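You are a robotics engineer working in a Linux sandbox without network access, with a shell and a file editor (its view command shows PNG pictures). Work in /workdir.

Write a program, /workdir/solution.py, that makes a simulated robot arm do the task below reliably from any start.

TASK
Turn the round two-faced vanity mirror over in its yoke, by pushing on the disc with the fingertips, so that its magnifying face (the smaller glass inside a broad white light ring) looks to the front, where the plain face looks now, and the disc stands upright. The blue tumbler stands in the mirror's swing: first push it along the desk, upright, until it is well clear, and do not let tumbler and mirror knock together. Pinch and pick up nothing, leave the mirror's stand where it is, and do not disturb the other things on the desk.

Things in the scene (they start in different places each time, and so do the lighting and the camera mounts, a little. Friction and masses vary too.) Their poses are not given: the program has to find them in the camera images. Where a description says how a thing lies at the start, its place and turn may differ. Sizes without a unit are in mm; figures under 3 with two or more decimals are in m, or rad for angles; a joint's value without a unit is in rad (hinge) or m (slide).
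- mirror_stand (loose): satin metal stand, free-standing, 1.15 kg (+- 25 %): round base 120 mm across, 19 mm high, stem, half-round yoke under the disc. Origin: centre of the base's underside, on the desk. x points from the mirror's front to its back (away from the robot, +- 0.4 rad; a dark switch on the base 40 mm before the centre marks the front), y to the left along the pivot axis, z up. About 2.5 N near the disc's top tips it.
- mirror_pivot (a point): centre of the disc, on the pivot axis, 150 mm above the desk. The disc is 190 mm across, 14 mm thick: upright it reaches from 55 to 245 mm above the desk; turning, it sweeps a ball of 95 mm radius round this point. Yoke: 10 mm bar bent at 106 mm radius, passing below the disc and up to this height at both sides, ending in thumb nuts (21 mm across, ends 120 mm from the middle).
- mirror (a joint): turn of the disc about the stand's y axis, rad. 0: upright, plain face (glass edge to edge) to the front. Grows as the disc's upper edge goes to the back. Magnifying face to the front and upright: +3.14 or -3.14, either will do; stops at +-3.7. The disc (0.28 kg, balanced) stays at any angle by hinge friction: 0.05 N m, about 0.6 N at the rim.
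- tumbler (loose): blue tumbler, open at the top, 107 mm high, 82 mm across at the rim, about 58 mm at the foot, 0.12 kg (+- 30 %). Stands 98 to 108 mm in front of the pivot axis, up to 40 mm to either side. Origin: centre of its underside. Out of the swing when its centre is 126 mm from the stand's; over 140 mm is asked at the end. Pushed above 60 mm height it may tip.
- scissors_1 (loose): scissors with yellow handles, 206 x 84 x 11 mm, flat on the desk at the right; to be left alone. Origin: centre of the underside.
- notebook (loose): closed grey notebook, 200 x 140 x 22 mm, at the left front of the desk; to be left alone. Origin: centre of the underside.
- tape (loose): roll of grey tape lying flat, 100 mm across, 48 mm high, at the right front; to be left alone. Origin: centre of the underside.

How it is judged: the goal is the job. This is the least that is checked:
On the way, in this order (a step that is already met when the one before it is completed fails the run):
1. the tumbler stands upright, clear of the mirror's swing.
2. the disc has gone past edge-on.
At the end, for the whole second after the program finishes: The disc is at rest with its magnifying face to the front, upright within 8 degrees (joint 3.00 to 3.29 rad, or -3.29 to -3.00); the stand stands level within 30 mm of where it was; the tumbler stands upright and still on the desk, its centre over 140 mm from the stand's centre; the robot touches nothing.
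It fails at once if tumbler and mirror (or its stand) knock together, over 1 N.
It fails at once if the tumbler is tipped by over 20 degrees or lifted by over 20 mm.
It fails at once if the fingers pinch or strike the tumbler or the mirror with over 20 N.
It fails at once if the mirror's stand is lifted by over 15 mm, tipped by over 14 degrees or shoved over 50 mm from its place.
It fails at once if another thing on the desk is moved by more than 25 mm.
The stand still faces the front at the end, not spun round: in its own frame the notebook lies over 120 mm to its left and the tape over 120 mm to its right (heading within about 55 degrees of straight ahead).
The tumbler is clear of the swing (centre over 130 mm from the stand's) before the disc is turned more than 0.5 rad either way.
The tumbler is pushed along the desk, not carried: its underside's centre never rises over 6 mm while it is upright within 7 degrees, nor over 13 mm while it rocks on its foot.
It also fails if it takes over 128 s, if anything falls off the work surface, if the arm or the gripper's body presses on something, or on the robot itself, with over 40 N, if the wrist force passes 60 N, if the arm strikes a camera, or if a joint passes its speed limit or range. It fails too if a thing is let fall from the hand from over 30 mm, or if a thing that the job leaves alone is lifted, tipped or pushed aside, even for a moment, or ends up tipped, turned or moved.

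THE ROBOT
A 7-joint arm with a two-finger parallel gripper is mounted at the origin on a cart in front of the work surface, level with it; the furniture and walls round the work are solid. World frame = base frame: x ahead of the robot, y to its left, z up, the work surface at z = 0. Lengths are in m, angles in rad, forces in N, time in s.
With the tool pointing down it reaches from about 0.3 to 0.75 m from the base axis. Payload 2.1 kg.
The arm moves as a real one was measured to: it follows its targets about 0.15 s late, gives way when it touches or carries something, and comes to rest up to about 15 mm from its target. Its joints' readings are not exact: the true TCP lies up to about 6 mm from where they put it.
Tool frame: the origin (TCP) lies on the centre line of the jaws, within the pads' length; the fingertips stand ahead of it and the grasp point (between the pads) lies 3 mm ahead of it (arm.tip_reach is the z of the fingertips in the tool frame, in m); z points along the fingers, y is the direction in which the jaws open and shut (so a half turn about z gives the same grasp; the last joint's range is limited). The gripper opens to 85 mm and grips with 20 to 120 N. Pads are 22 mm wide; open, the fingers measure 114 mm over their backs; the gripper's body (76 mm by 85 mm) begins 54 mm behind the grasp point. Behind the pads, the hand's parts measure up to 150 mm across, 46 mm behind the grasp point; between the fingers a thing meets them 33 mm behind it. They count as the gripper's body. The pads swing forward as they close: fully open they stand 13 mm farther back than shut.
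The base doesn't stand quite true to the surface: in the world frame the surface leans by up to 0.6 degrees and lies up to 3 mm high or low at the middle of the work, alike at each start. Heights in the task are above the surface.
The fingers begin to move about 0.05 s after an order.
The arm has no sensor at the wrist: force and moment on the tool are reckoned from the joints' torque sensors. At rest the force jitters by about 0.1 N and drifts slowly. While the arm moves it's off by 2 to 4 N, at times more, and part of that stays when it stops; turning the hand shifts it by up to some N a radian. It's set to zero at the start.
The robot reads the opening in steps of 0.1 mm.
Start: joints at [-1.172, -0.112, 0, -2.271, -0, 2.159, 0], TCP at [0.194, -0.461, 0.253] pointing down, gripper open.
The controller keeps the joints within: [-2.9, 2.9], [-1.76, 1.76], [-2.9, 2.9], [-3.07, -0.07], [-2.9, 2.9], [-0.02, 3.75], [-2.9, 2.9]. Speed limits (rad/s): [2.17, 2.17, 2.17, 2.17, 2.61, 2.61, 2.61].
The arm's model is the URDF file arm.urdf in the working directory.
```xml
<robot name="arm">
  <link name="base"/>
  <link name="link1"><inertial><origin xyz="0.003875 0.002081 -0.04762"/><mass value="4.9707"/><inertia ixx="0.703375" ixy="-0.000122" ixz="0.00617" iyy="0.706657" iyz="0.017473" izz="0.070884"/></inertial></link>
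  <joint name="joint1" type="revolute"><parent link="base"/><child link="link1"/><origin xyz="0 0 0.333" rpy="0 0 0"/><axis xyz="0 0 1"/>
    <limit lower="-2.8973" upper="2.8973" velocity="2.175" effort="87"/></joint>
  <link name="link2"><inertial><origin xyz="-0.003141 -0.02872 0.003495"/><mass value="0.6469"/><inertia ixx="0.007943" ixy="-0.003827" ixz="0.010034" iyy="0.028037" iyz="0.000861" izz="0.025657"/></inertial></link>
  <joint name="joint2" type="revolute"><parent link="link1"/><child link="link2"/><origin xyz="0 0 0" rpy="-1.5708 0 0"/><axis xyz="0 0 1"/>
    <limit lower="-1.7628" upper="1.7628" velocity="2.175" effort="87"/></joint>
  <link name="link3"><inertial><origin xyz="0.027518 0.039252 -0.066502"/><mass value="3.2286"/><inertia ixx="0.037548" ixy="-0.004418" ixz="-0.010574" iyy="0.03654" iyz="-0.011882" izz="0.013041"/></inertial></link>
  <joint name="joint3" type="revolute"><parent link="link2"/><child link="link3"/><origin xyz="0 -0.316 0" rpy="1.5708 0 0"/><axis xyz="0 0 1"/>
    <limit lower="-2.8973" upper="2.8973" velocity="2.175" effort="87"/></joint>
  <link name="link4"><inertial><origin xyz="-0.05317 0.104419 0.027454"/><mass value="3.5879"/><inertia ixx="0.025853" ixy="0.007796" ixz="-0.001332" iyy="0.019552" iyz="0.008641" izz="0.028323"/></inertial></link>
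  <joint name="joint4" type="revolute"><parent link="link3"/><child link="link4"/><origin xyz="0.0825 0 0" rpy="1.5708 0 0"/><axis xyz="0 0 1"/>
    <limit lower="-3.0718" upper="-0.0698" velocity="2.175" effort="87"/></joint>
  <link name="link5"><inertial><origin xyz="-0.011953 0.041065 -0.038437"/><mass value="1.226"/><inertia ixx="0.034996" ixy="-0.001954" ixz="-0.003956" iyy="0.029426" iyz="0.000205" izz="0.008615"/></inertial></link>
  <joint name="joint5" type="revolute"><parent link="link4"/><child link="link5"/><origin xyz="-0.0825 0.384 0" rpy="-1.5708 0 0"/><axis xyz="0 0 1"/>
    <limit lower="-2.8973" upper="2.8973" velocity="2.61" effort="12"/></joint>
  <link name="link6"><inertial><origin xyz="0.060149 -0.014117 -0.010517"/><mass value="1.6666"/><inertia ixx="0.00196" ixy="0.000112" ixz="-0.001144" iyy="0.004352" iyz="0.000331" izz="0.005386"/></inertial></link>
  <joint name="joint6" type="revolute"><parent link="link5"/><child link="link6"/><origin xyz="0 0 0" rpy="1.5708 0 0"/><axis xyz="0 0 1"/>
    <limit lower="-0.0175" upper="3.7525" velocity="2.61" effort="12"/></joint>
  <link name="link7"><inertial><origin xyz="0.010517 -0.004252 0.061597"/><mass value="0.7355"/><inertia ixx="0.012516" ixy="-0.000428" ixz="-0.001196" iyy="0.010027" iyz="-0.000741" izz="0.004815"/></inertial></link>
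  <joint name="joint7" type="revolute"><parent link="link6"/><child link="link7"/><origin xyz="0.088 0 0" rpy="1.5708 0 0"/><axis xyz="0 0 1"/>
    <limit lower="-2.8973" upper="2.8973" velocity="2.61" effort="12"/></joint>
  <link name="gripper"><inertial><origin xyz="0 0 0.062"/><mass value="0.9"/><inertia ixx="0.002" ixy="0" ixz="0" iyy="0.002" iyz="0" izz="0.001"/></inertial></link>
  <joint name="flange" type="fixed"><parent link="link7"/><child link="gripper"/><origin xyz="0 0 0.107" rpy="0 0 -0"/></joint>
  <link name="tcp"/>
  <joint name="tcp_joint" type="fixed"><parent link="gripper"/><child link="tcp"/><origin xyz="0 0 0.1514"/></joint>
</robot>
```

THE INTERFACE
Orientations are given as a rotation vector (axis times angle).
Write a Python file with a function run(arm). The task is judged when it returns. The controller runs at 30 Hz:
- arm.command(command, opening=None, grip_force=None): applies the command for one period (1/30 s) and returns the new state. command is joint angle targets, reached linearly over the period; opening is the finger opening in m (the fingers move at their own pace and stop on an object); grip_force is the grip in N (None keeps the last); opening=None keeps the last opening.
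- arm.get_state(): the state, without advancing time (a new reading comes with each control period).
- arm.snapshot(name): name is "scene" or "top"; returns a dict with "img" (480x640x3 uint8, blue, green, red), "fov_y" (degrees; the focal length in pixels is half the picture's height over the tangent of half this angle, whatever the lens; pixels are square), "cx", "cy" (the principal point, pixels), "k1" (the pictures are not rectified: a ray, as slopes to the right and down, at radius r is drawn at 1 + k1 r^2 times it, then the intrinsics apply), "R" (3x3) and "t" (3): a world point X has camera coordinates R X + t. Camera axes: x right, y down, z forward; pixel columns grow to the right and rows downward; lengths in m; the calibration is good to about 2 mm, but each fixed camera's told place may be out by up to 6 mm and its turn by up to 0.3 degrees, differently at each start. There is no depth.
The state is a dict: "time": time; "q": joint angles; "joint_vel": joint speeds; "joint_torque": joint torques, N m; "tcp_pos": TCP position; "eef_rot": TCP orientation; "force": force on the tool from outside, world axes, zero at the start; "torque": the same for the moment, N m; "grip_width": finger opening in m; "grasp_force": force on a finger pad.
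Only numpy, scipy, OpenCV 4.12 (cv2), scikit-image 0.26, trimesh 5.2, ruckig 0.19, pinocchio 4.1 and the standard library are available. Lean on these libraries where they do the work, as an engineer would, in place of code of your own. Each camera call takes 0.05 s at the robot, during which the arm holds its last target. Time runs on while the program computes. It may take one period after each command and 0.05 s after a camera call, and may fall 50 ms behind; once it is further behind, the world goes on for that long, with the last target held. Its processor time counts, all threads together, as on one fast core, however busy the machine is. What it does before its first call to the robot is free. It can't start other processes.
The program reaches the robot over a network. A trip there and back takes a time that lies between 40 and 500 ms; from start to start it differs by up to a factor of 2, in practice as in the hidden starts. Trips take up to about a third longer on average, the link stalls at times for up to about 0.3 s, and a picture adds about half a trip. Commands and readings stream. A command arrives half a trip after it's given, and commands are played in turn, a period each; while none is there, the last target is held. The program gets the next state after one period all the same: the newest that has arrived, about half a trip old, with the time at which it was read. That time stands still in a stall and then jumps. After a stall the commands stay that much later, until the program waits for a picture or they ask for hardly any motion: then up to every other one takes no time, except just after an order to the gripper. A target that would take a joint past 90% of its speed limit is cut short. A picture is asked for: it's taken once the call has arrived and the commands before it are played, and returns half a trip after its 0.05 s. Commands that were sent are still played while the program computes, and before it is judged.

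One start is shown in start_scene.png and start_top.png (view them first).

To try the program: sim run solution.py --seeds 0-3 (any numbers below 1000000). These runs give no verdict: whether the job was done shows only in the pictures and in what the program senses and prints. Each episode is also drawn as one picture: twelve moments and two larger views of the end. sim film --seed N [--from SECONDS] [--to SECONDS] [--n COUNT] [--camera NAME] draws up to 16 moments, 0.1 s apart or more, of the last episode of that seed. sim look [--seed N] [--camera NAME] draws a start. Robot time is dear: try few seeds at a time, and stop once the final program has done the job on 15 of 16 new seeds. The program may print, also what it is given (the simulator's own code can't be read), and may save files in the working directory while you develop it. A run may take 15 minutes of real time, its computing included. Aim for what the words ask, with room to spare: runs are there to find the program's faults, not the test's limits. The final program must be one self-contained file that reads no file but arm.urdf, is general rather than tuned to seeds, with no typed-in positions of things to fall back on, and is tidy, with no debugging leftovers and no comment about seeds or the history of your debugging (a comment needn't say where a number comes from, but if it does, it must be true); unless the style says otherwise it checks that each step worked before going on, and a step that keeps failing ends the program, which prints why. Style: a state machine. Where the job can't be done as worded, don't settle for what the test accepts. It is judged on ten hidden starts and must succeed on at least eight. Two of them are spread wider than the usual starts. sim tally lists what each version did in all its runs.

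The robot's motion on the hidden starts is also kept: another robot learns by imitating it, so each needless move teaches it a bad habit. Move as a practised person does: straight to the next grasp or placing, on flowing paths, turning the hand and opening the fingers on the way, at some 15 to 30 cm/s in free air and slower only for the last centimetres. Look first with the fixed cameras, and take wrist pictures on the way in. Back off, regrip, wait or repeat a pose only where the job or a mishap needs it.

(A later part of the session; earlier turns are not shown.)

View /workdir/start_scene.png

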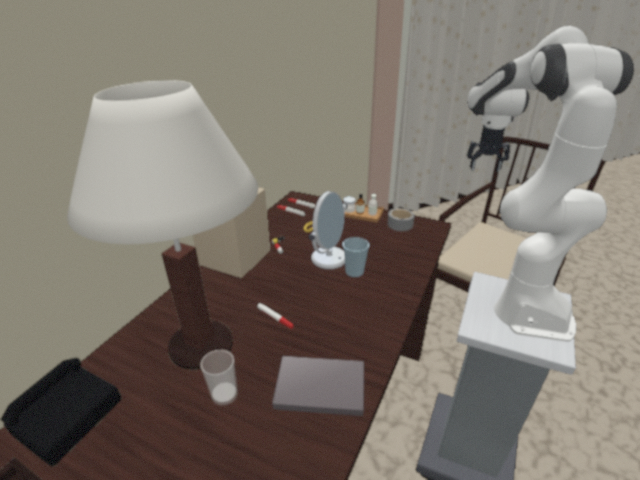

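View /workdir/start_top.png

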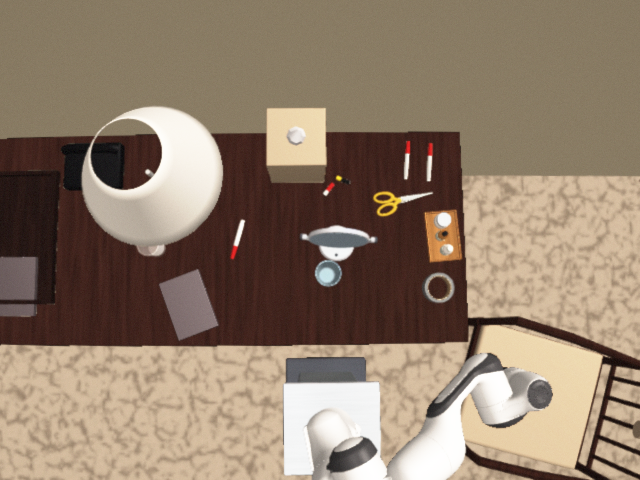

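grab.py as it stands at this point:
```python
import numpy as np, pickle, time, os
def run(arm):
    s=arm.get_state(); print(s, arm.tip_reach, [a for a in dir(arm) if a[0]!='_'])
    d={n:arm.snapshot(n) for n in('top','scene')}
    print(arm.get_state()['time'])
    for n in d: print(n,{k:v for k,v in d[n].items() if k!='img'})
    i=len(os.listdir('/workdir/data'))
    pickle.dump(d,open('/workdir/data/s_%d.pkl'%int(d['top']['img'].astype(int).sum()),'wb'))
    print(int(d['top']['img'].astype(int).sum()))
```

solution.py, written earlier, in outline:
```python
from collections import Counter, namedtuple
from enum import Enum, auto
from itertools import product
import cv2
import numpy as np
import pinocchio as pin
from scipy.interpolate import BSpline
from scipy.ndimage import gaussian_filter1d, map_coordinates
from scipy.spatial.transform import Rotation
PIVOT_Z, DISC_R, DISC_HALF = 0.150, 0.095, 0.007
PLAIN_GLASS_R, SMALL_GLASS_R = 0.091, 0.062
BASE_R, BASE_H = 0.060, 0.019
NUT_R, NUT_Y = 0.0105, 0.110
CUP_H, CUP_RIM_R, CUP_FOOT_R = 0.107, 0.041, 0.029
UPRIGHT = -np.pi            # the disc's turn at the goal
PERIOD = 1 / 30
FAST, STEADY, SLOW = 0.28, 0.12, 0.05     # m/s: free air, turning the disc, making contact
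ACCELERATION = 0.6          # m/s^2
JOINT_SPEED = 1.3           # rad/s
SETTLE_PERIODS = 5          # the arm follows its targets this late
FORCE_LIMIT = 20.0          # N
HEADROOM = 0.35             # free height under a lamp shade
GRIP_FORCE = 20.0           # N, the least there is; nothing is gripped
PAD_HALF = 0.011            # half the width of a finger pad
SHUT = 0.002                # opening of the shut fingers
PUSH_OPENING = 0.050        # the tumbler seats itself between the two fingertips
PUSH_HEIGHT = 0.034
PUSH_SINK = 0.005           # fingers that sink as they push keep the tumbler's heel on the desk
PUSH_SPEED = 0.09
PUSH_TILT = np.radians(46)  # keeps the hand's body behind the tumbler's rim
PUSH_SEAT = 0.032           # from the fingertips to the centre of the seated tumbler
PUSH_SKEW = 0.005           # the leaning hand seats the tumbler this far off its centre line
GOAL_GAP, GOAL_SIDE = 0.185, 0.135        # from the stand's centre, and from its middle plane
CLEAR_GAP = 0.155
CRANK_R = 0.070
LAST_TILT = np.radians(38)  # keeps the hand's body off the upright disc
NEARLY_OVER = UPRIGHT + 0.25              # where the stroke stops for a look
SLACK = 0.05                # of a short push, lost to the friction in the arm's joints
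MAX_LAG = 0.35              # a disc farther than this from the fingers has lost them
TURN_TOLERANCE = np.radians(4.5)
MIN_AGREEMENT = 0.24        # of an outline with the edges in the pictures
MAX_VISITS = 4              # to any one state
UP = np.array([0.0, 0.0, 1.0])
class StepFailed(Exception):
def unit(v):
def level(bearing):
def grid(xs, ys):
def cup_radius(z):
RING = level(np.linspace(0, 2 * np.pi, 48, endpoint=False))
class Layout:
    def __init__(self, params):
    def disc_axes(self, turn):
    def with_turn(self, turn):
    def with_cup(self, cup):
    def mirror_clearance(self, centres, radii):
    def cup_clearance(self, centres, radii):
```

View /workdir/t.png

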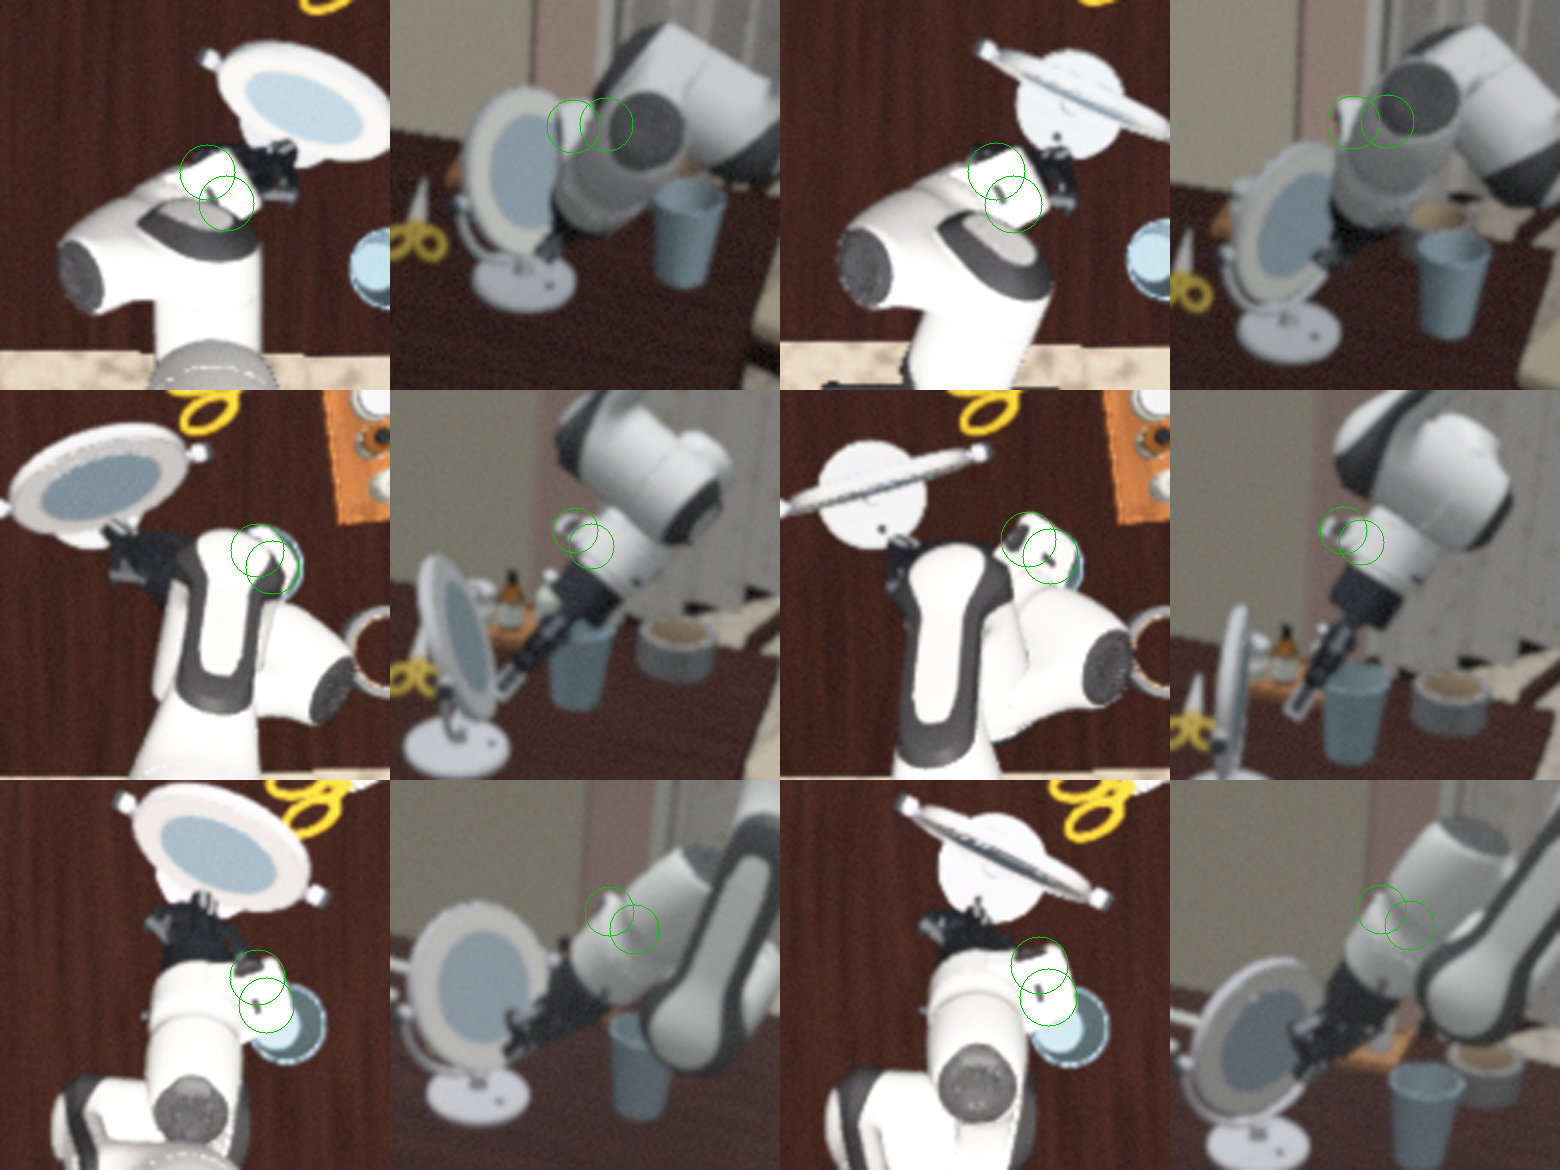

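```bash
cd /workdir; cat > tw.py <<'E'
from solution import *
import solution
np.set_printoptions(precision=3,suppress=True,linewidth=220)
solution.clutter=lambda *a:0
K=Kinematics(.022); q0=np.array([-1.172, -0.112, 0, -2.271, -0, 2.159, 0]); O=type("O",(),{"intrusion":lambda *a:0})()
rng=np.random.default_rng(2); R=[]
def wrist(T):
    o=[]
    for q in T:
        K.pose(q); M5=K.data.oMi[5]; M7=K.data.oMi[7]
        o.append([M5.act(np.array([0,y,z])) for y,z in((-.02,0),(.03,0),(.085,0),(.08,-.06),(.06,-.12))]+[M7.act(np.array([0,0,z])) for z in(-.04,0,.04)])
    return np.array(o)
for i in range(150):
    r=rng.uniform(.49,.75); az=rng.uniform(-.3,.4); h=np.clip(az+rng.uniform(-.75,.75),-.96,.96)
    st=r*level(az); y0=rng.uniform(-.04,.04); cup=st-rng.uniform(.098,.108)*level(h)+y0*level(h+np.pi/2)
    L=Layout([*st[:2],h,rng.uniform(-.3,.3),*cup[:2]])
    try:
        T,g=plan_push(K,q0,L,None,O); L2=L.with_cup(g); T2,po=plan_turn(K,T[-1],L2,O)
    except StepFailed as e: print(L.params,e); continue
    W,W2=wrist(T),wrist(T2)
    R.append([L2.cup_clearance(W2,.05),L.mirror_clearance(W,.05),W[...,2].min()-.05,W2[...,2].min()-.05,np.linalg.norm(np.vstack([W,W2])[...,:2],axis=-1).min()-.05])
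print(len(R)); print(np.percentile(R,[0,5,50],axis=0))
E
OMP_NUM_THREADS=1 python tw.py
```

```text
150
[[0.093 0.021 0.098 0.098 0.092]
 [0.098 0.053 0.139 0.139 0.14 ]
 [0.136 0.088 0.139 0.139 0.228]]
```

```bash
cd /workdir; sim run solution.py --seeds 200-207 | grep -v -e drawn -e printed
```

```text
seed 200: ran (18.49 s, 1.32 s of it while the program computed)
  peaks (forces smoothed over 0.04 s; joint_speed as a share of its limit): {'wrist_N': 1.75, 'joint_speed': 0.5}
    Done: the disc is -1.1 degrees from upright, the tumbler 186 mm from the stand.
seed 201: ran (18.55 s, 1.51 s of it while the program computed)
  peaks (forces smoothed over 0.04 s; joint_speed as a share of its limit): {'wrist_N': 1.86, 'joint_speed': 0.42}
    Done: the disc is +0.4 degrees from upright, the tumbler 187 mm from the stand.
seed 202: ran (18.17 s, 1.14 s of it while the program computed)
  peaks (forces smoothed over 0.04 s; joint_speed as a share of its limit): {'wrist_N': 1.69, 'joint_speed': 0.48}
    Done: the disc is -0.0 degrees from upright, the tumbler 187 mm from the stand.
seed 203: ran (18.07 s, 1.44 s of it while the program computed)
  peaks (forces smoothed over 0.04 s; joint_speed as a share of its limit): {'wrist_N': 1.72, 'joint_speed': 0.5}
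    Done: the disc is -1.7 degrees from upright, the tumbler 188 mm from the stand.
seed 204: ran (18.86 s, 1.06 s of it while the program computed)
  peaks (forces smoothed over 0.04 s; joint_speed as a share of its limit): {'wrist_N': 1.64, 'joint_speed': 0.37}
    Done: the disc is +0.5 degrees from upright, the tumbler 191 mm from the stand.
seed 205: ran (18.87 s, 1.13 s of it while the program computed)
  peaks (forces smoothed over 0.04 s; joint_speed as a share of its limit): {'wrist_N': 2.16, 'joint_speed': 0.45}
    Done: the disc is -0.6 degrees from upright, the tumbler 186 mm from the stand.
seed 206: ran (19.89 s, 1.51 s of it while the program computed)
  peaks (forces smoothed over 0.04 s; joint_speed as a share of its limit): {'wrist_N': 1.79, 'joint_speed': 0.5}
    Done: the disc is +0.1 degrees from upright, the tumbler 190 mm from the stand.
seed 207: ran (18.57 s, 1.1 s of it while the program computed)
  peaks (forces smoothed over 0.04 s; joint_speed as a share of its limit): {'wrist_N': 1.69, 'joint_speed': 0.5}
    Done: the disc is +1.6 degrees from upright, the tumbler 190 mm from the stand.
8 run
```

```bash
cd /workdir; sim run solution.py --seeds 208-215 | grep -v -e drawn -e printed; python - <<'E'
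import cv2,numpy as np,glob
T=[]
for s in range(200,216):
    a=cv2.imread(glob.glob(f'pics/film_*_{s}.png')[0])
    t=np.hstack([a[675+130:675+330,220:450],a[675+140:675+340,600+230:600+400]]); t=cv2.resize(t,None,fx=1.2,fy=1.2,interpolation=cv2.INTER_CUBIC)
    cv2.putText(t,str(s),(3,15),0,.5,(0,255,255)); T.append(t)
cv2.imwrite('t.png',np.vstack([np.hstack(T[i*4:i*4+4]) for i in range(4)]))
E
sim tally | tail -20
```

View /workdir/t.png

```text
seed 208: ran (19.34 s, 1.47 s of it while the program computed)
  peaks (forces smoothed over 0.04 s; joint_speed as a share of its limit): {'wrist_N': 1.66, 'joint_speed': 0.41}
    Done: the disc is -0.7 degrees from upright, the tumbler 184 mm from the stand.
seed 209: ran (19.67 s, 1.47 s of it while the program computed)
  peaks (forces smoothed over 0.04 s; joint_speed as a share of its limit): {'wrist_N': 1.8, 'joint_speed': 0.5}
    Done: the disc is -0.8 degrees from upright, the tumbler 186 mm from the stand.
seed 210: ran (19.66 s, 1.43 s of it while the program computed)
  peaks (forces smoothed over 0.04 s; joint_speed as a share of its limit): {'wrist_N': 1.82, 'joint_speed': 0.48}
    Done: the disc is +0.0 degrees from upright, the tumbler 181 mm from the stand.
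seed 211: ran (17.57 s, 1.38 s of it while the program computed)
  peaks (forces smoothed over 0.04 s; joint_speed as a share of its limit): {'wrist_N': 2.24, 'joint_speed': 0.5}
    Done: the disc is +0.4 degrees from upright, the tumbler 185 mm from the stand.
seed 212: ran (18.75 s, 1.68 s of it while the program computed)
  peaks (forces smoothed over 0.04 s; joint_speed as a share of its limit): {'wrist_N': 1.6, 'joint_speed': 0.5}
    Done: the disc is -0.6 degrees from upright, the tumbler 189 mm from the stand.
seed 213: ran (18.97 s, 1.43 s of it while the program computed)
  peaks (forces smoothed over 0.04 s; joint_speed as a share of its limit): {'wrist_N': 1.77, 'joint_speed': 0.45}
    Done: the disc is +1.3 degrees from upright, the tumbler 190 mm from the stand.
seed 214: ran (19.49 s, 2.1 s of it while the program computed)
  peaks (forces smoothed over 0.04 s; joint_speed as a share of its limit): {'wrist_N': 1.68, 'joint_speed': 0.41}
    Done: the disc is -1.0 degrees from upright, the tumbler 183 mm from the stand.
seed 215: ran (20.37 s, 1.4 s of it while the program computed)
  peaks (forces smoothed over 0.04 s; joint_speed as a share of its limit): {'wrist_N': 1.62, 'joint_speed': 0.55}
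    Done: the disc is +0.4 degrees from upright, the tumbler 245 mm from the stand.
8 run
version 1, grab.py: 10 runs, on seeds 0-9; peak wrist force 0 N, highest fall 0 mm, largest shift of a thing to be left alone 0 mm
version 2, dyn.py: 2 runs, on seeds 2-3; peak wrist force 2 N, highest fall 0 mm, largest shift of a thing to be left alone 0 mm
version 3, dev.py: 2 runs, on seeds 0-1; peak wrist force 2 N, highest fall 0 mm, largest shift of a thing to be left alone 0 mm
version 4, dev.py: 5 runs, on seeds 2,4,7-9; peak wrist force 2 N, highest fall 0 mm, largest shift of a thing to be left alone 0 mm
version 5, dev.py: 6 runs, on seeds 10-15; peak wrist force 2 N, highest fall 0 mm, largest shift of a thing to be left alone 0 mm
version 6, f1.py: 1 runs, on seeds 16; peak wrist force 2 N, highest fall 0 mm, largest shift of a thing to be left alone 0 mm
version 7, f2.py: 1 runs, on seeds 17; peak wrist force 2 N, highest fall 0 mm, largest shift of a thing to be left alone 0 mm
version 8, solution.py: 8 runs, on seeds 100-107; peak wrist force 4 N, highest fall 0 mm, largest shift of a thing to be left alone 0 mm
version 9, dev.py: 2 runs, on seeds 106-107; peak wrist force 4 N, highest fall 0 mm, largest shift of a thing to be left alone 0 mm
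version 10, dev.py: 4 runs, on seeds 4,15,106-107; peak wrist force 4 N, highest fall 0 mm, largest shift of a thing to be left alone 0 mm
version 11, solution.py as it stands: 16 runs, on seeds 200-215; peak wrist force 2 N, highest fall 0 mm, largest shift of a thing to be left alone 10 mm
```

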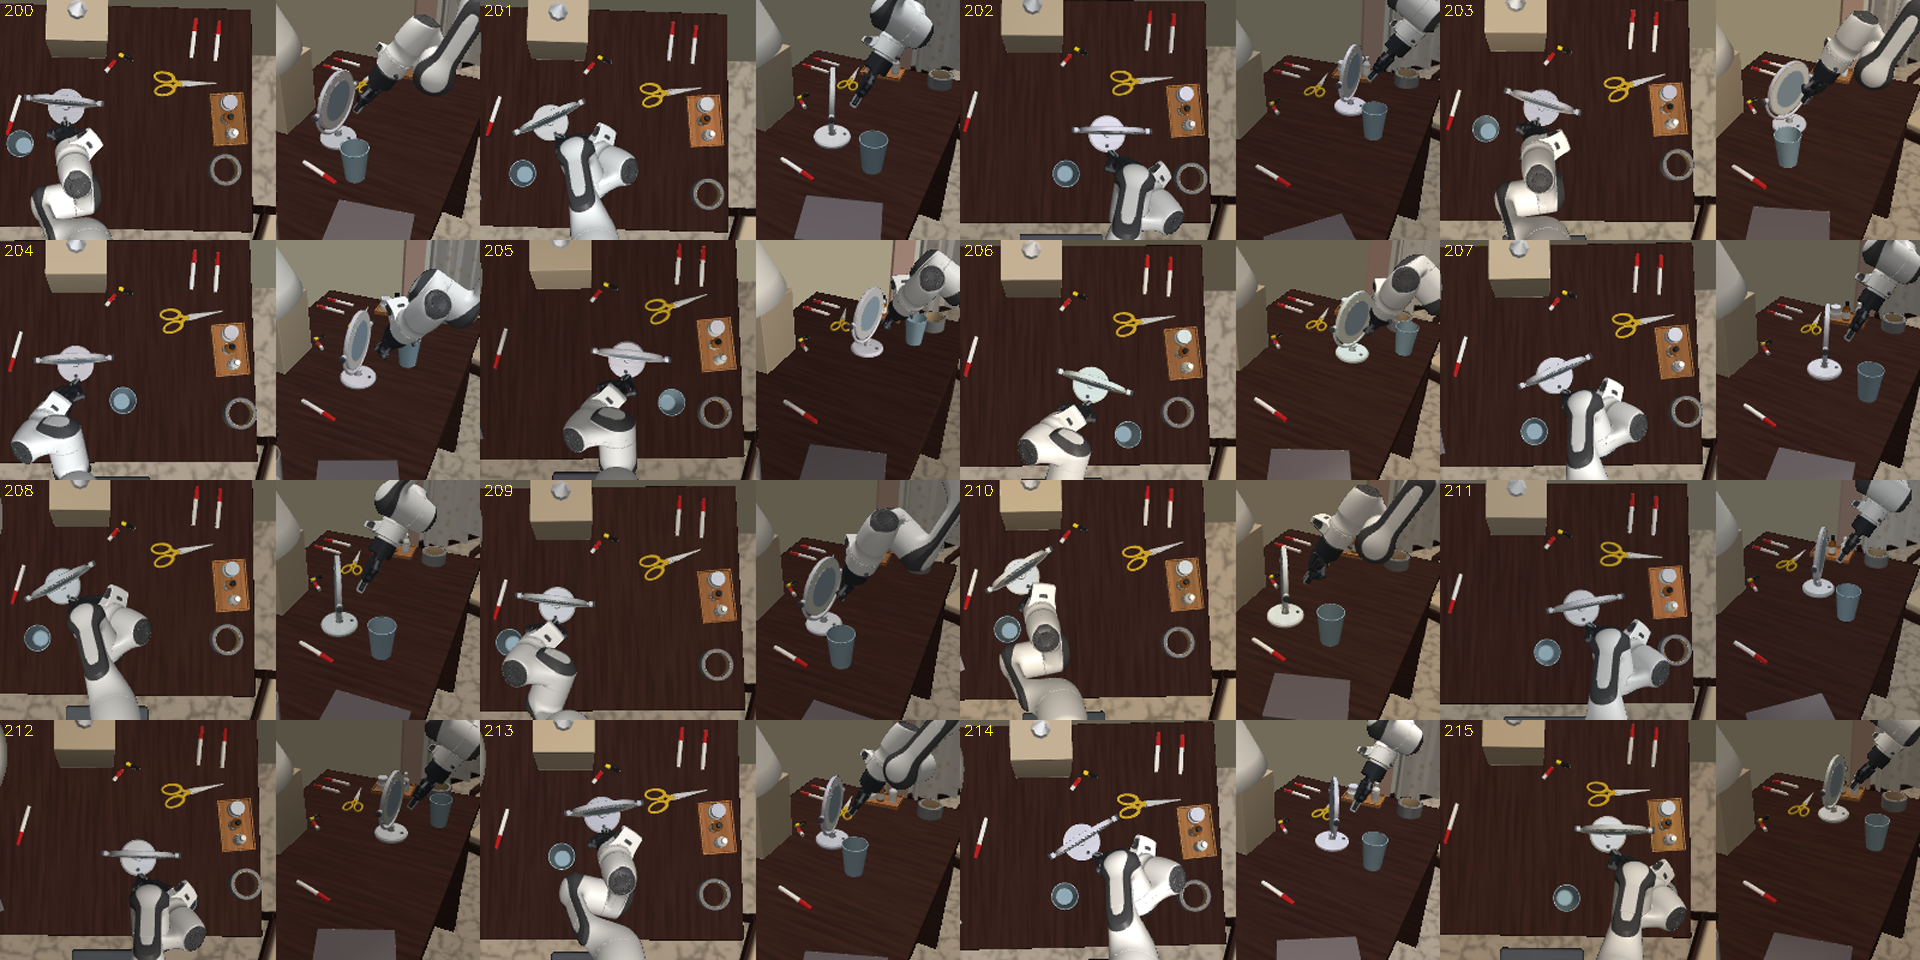

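```bash
cd /workdir; for s in $(seq 200 215); do sim film --seed $s --from 0 --to 17.5 --n 4 --camera top >/dev/null; done; python - <<'E'
import cv2,numpy as np,glob
T=[]
for s in range(200,216):
    a=cv2.imread(glob.glob(f'pics/part_*_{s}.png')[0]); A,B=a[:450,:600],a[450:,600:]
    t=np.clip(cv2.absdiff(A,B).astype(int)*3+A//3,0,255).astype(np.uint8)[110:340,130:460]; t=cv2.resize(t,None,fx=1.45,fy=1.45)
    cv2.putText(t,str(s),(3,15),0,.5,(0,255,255)); T.append(t)
cv2.imwrite('t.png',np.vstack([np.hstack(T[i*4:i*4+4]) for i in range(4)]))
E
```

View /workdir/t.png

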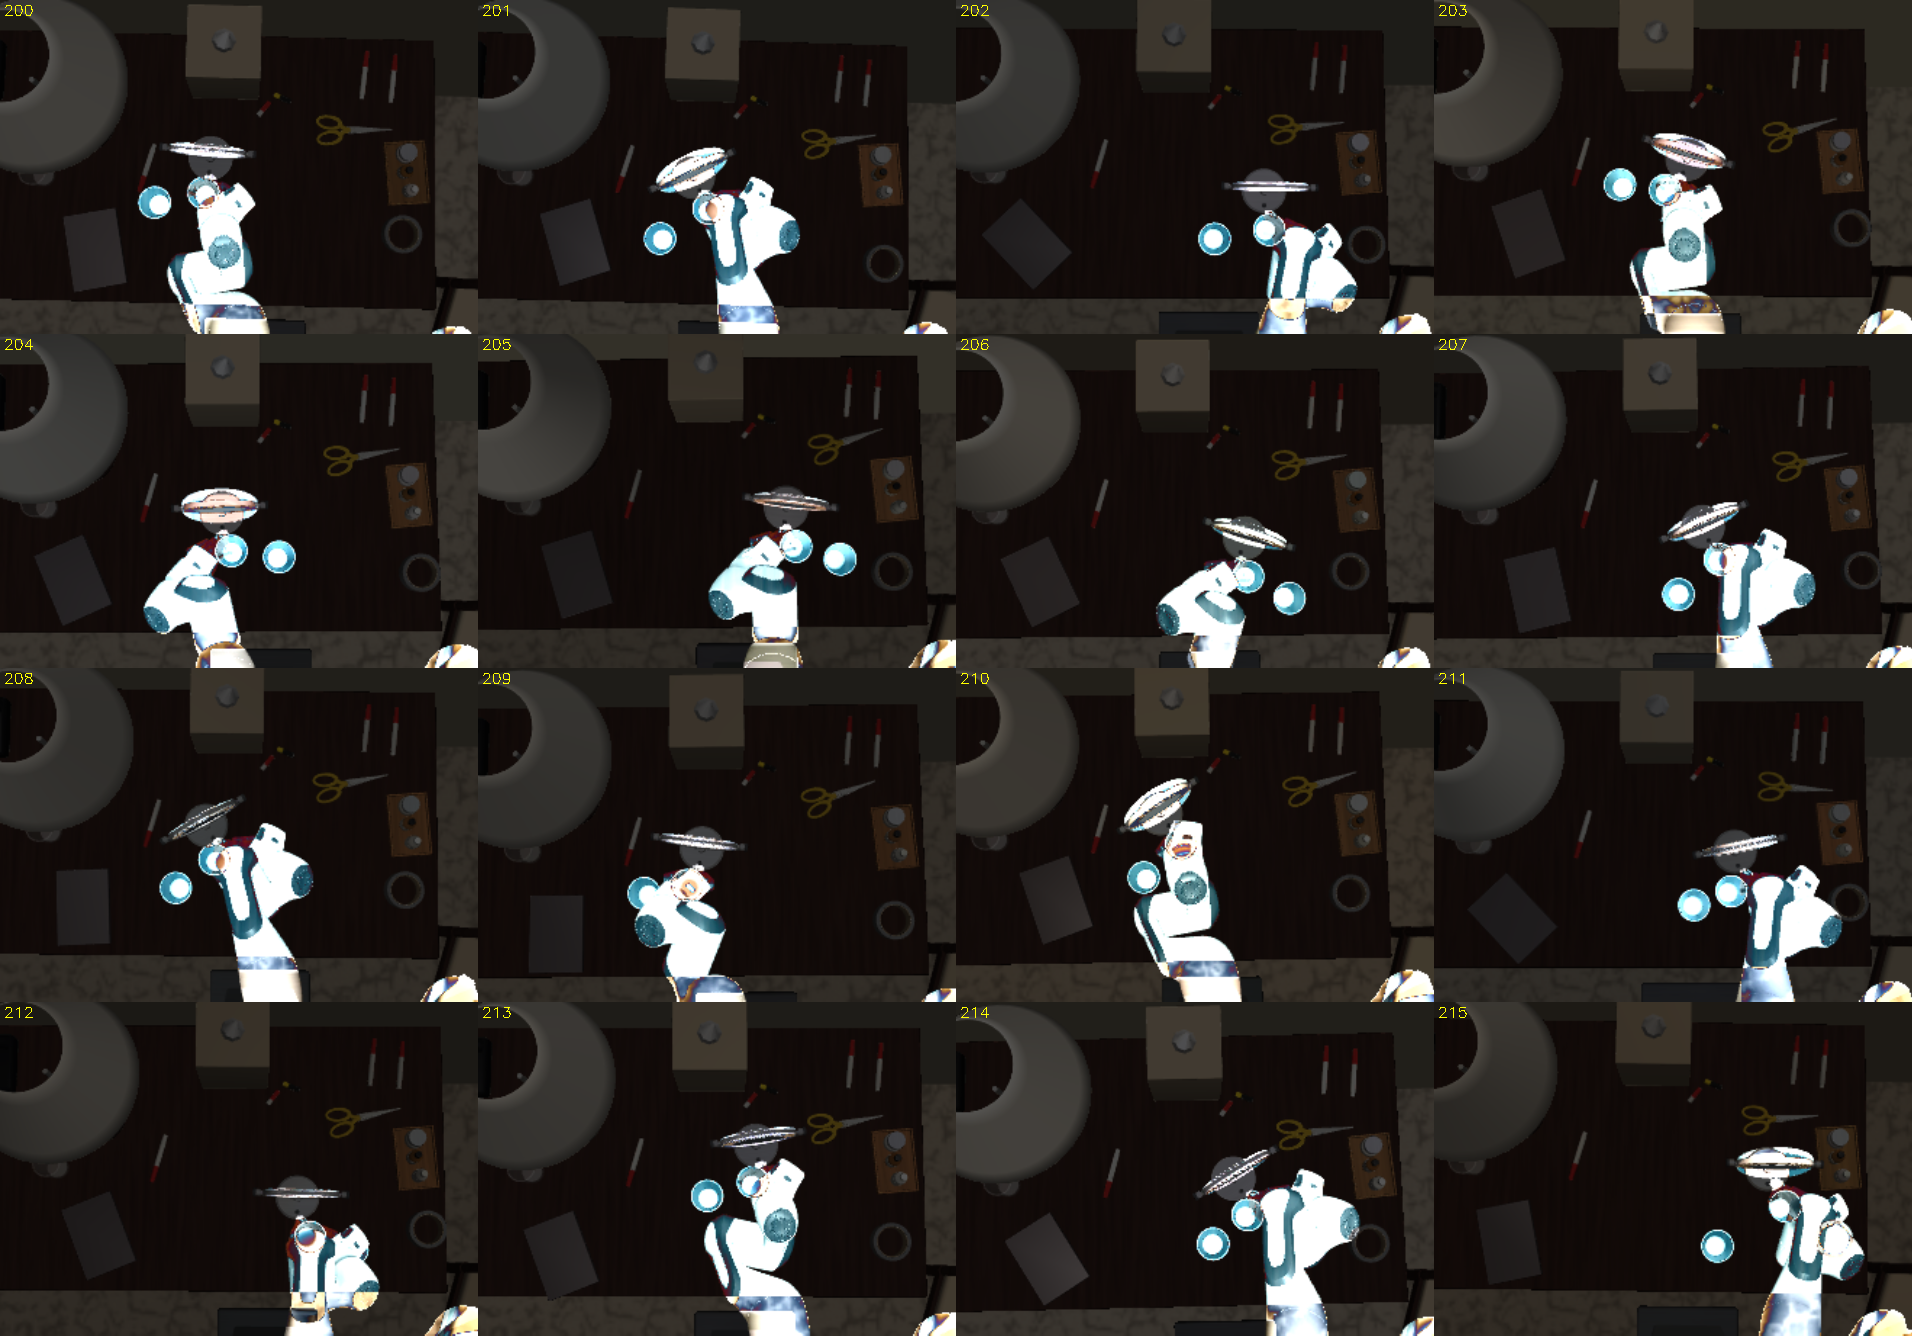

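```bash
cd /workdir; rm pics/part_*_215.png; sim film --seed 215 --from 0 --to 12 --n 4 --camera top; sim film --seed 215 --from 3.2 --to 4.7 --n 4 --camera top;  sim film --seed 215 --from 3.2 --to 4.7 --n 4 --camera scene; sim film --seed 215 --from 5.2 --to 8.5 --n 4 --camera scene; python -c "
import cv2,numpy as np,glob,os
fs=sorted(glob.glob('pics/part_*_215.png'),key=os.path.getmtime)
R=[]
for n,f in enumerate(fs):
    a=cv2.imread(f);h,w=450,600
    y,x=(185,320) if n<2 else (135,285)
    R.append(np.hstack([cv2.resize(a[i*h:(i+1)*h,j*w:(j+1)*w][y:y+130,x:x+130],None,fx=3,fy=3,interpolation=cv2.INTER_CUBIC) for i in range(2) for j in range(2)]))
cv2.imwrite('t.png',np.vstack(R))"; sim run grab.py --seeds 215 | tail -2
```

View /workdir/t.png

```text
picture: /workdir/pics/part_23_215.png
picture: /workdir/pics/part_24_215.png
picture: /workdir/pics/part_25_215.png
picture: /workdir/pics/part_26_215.png
    118679047
1 run
```

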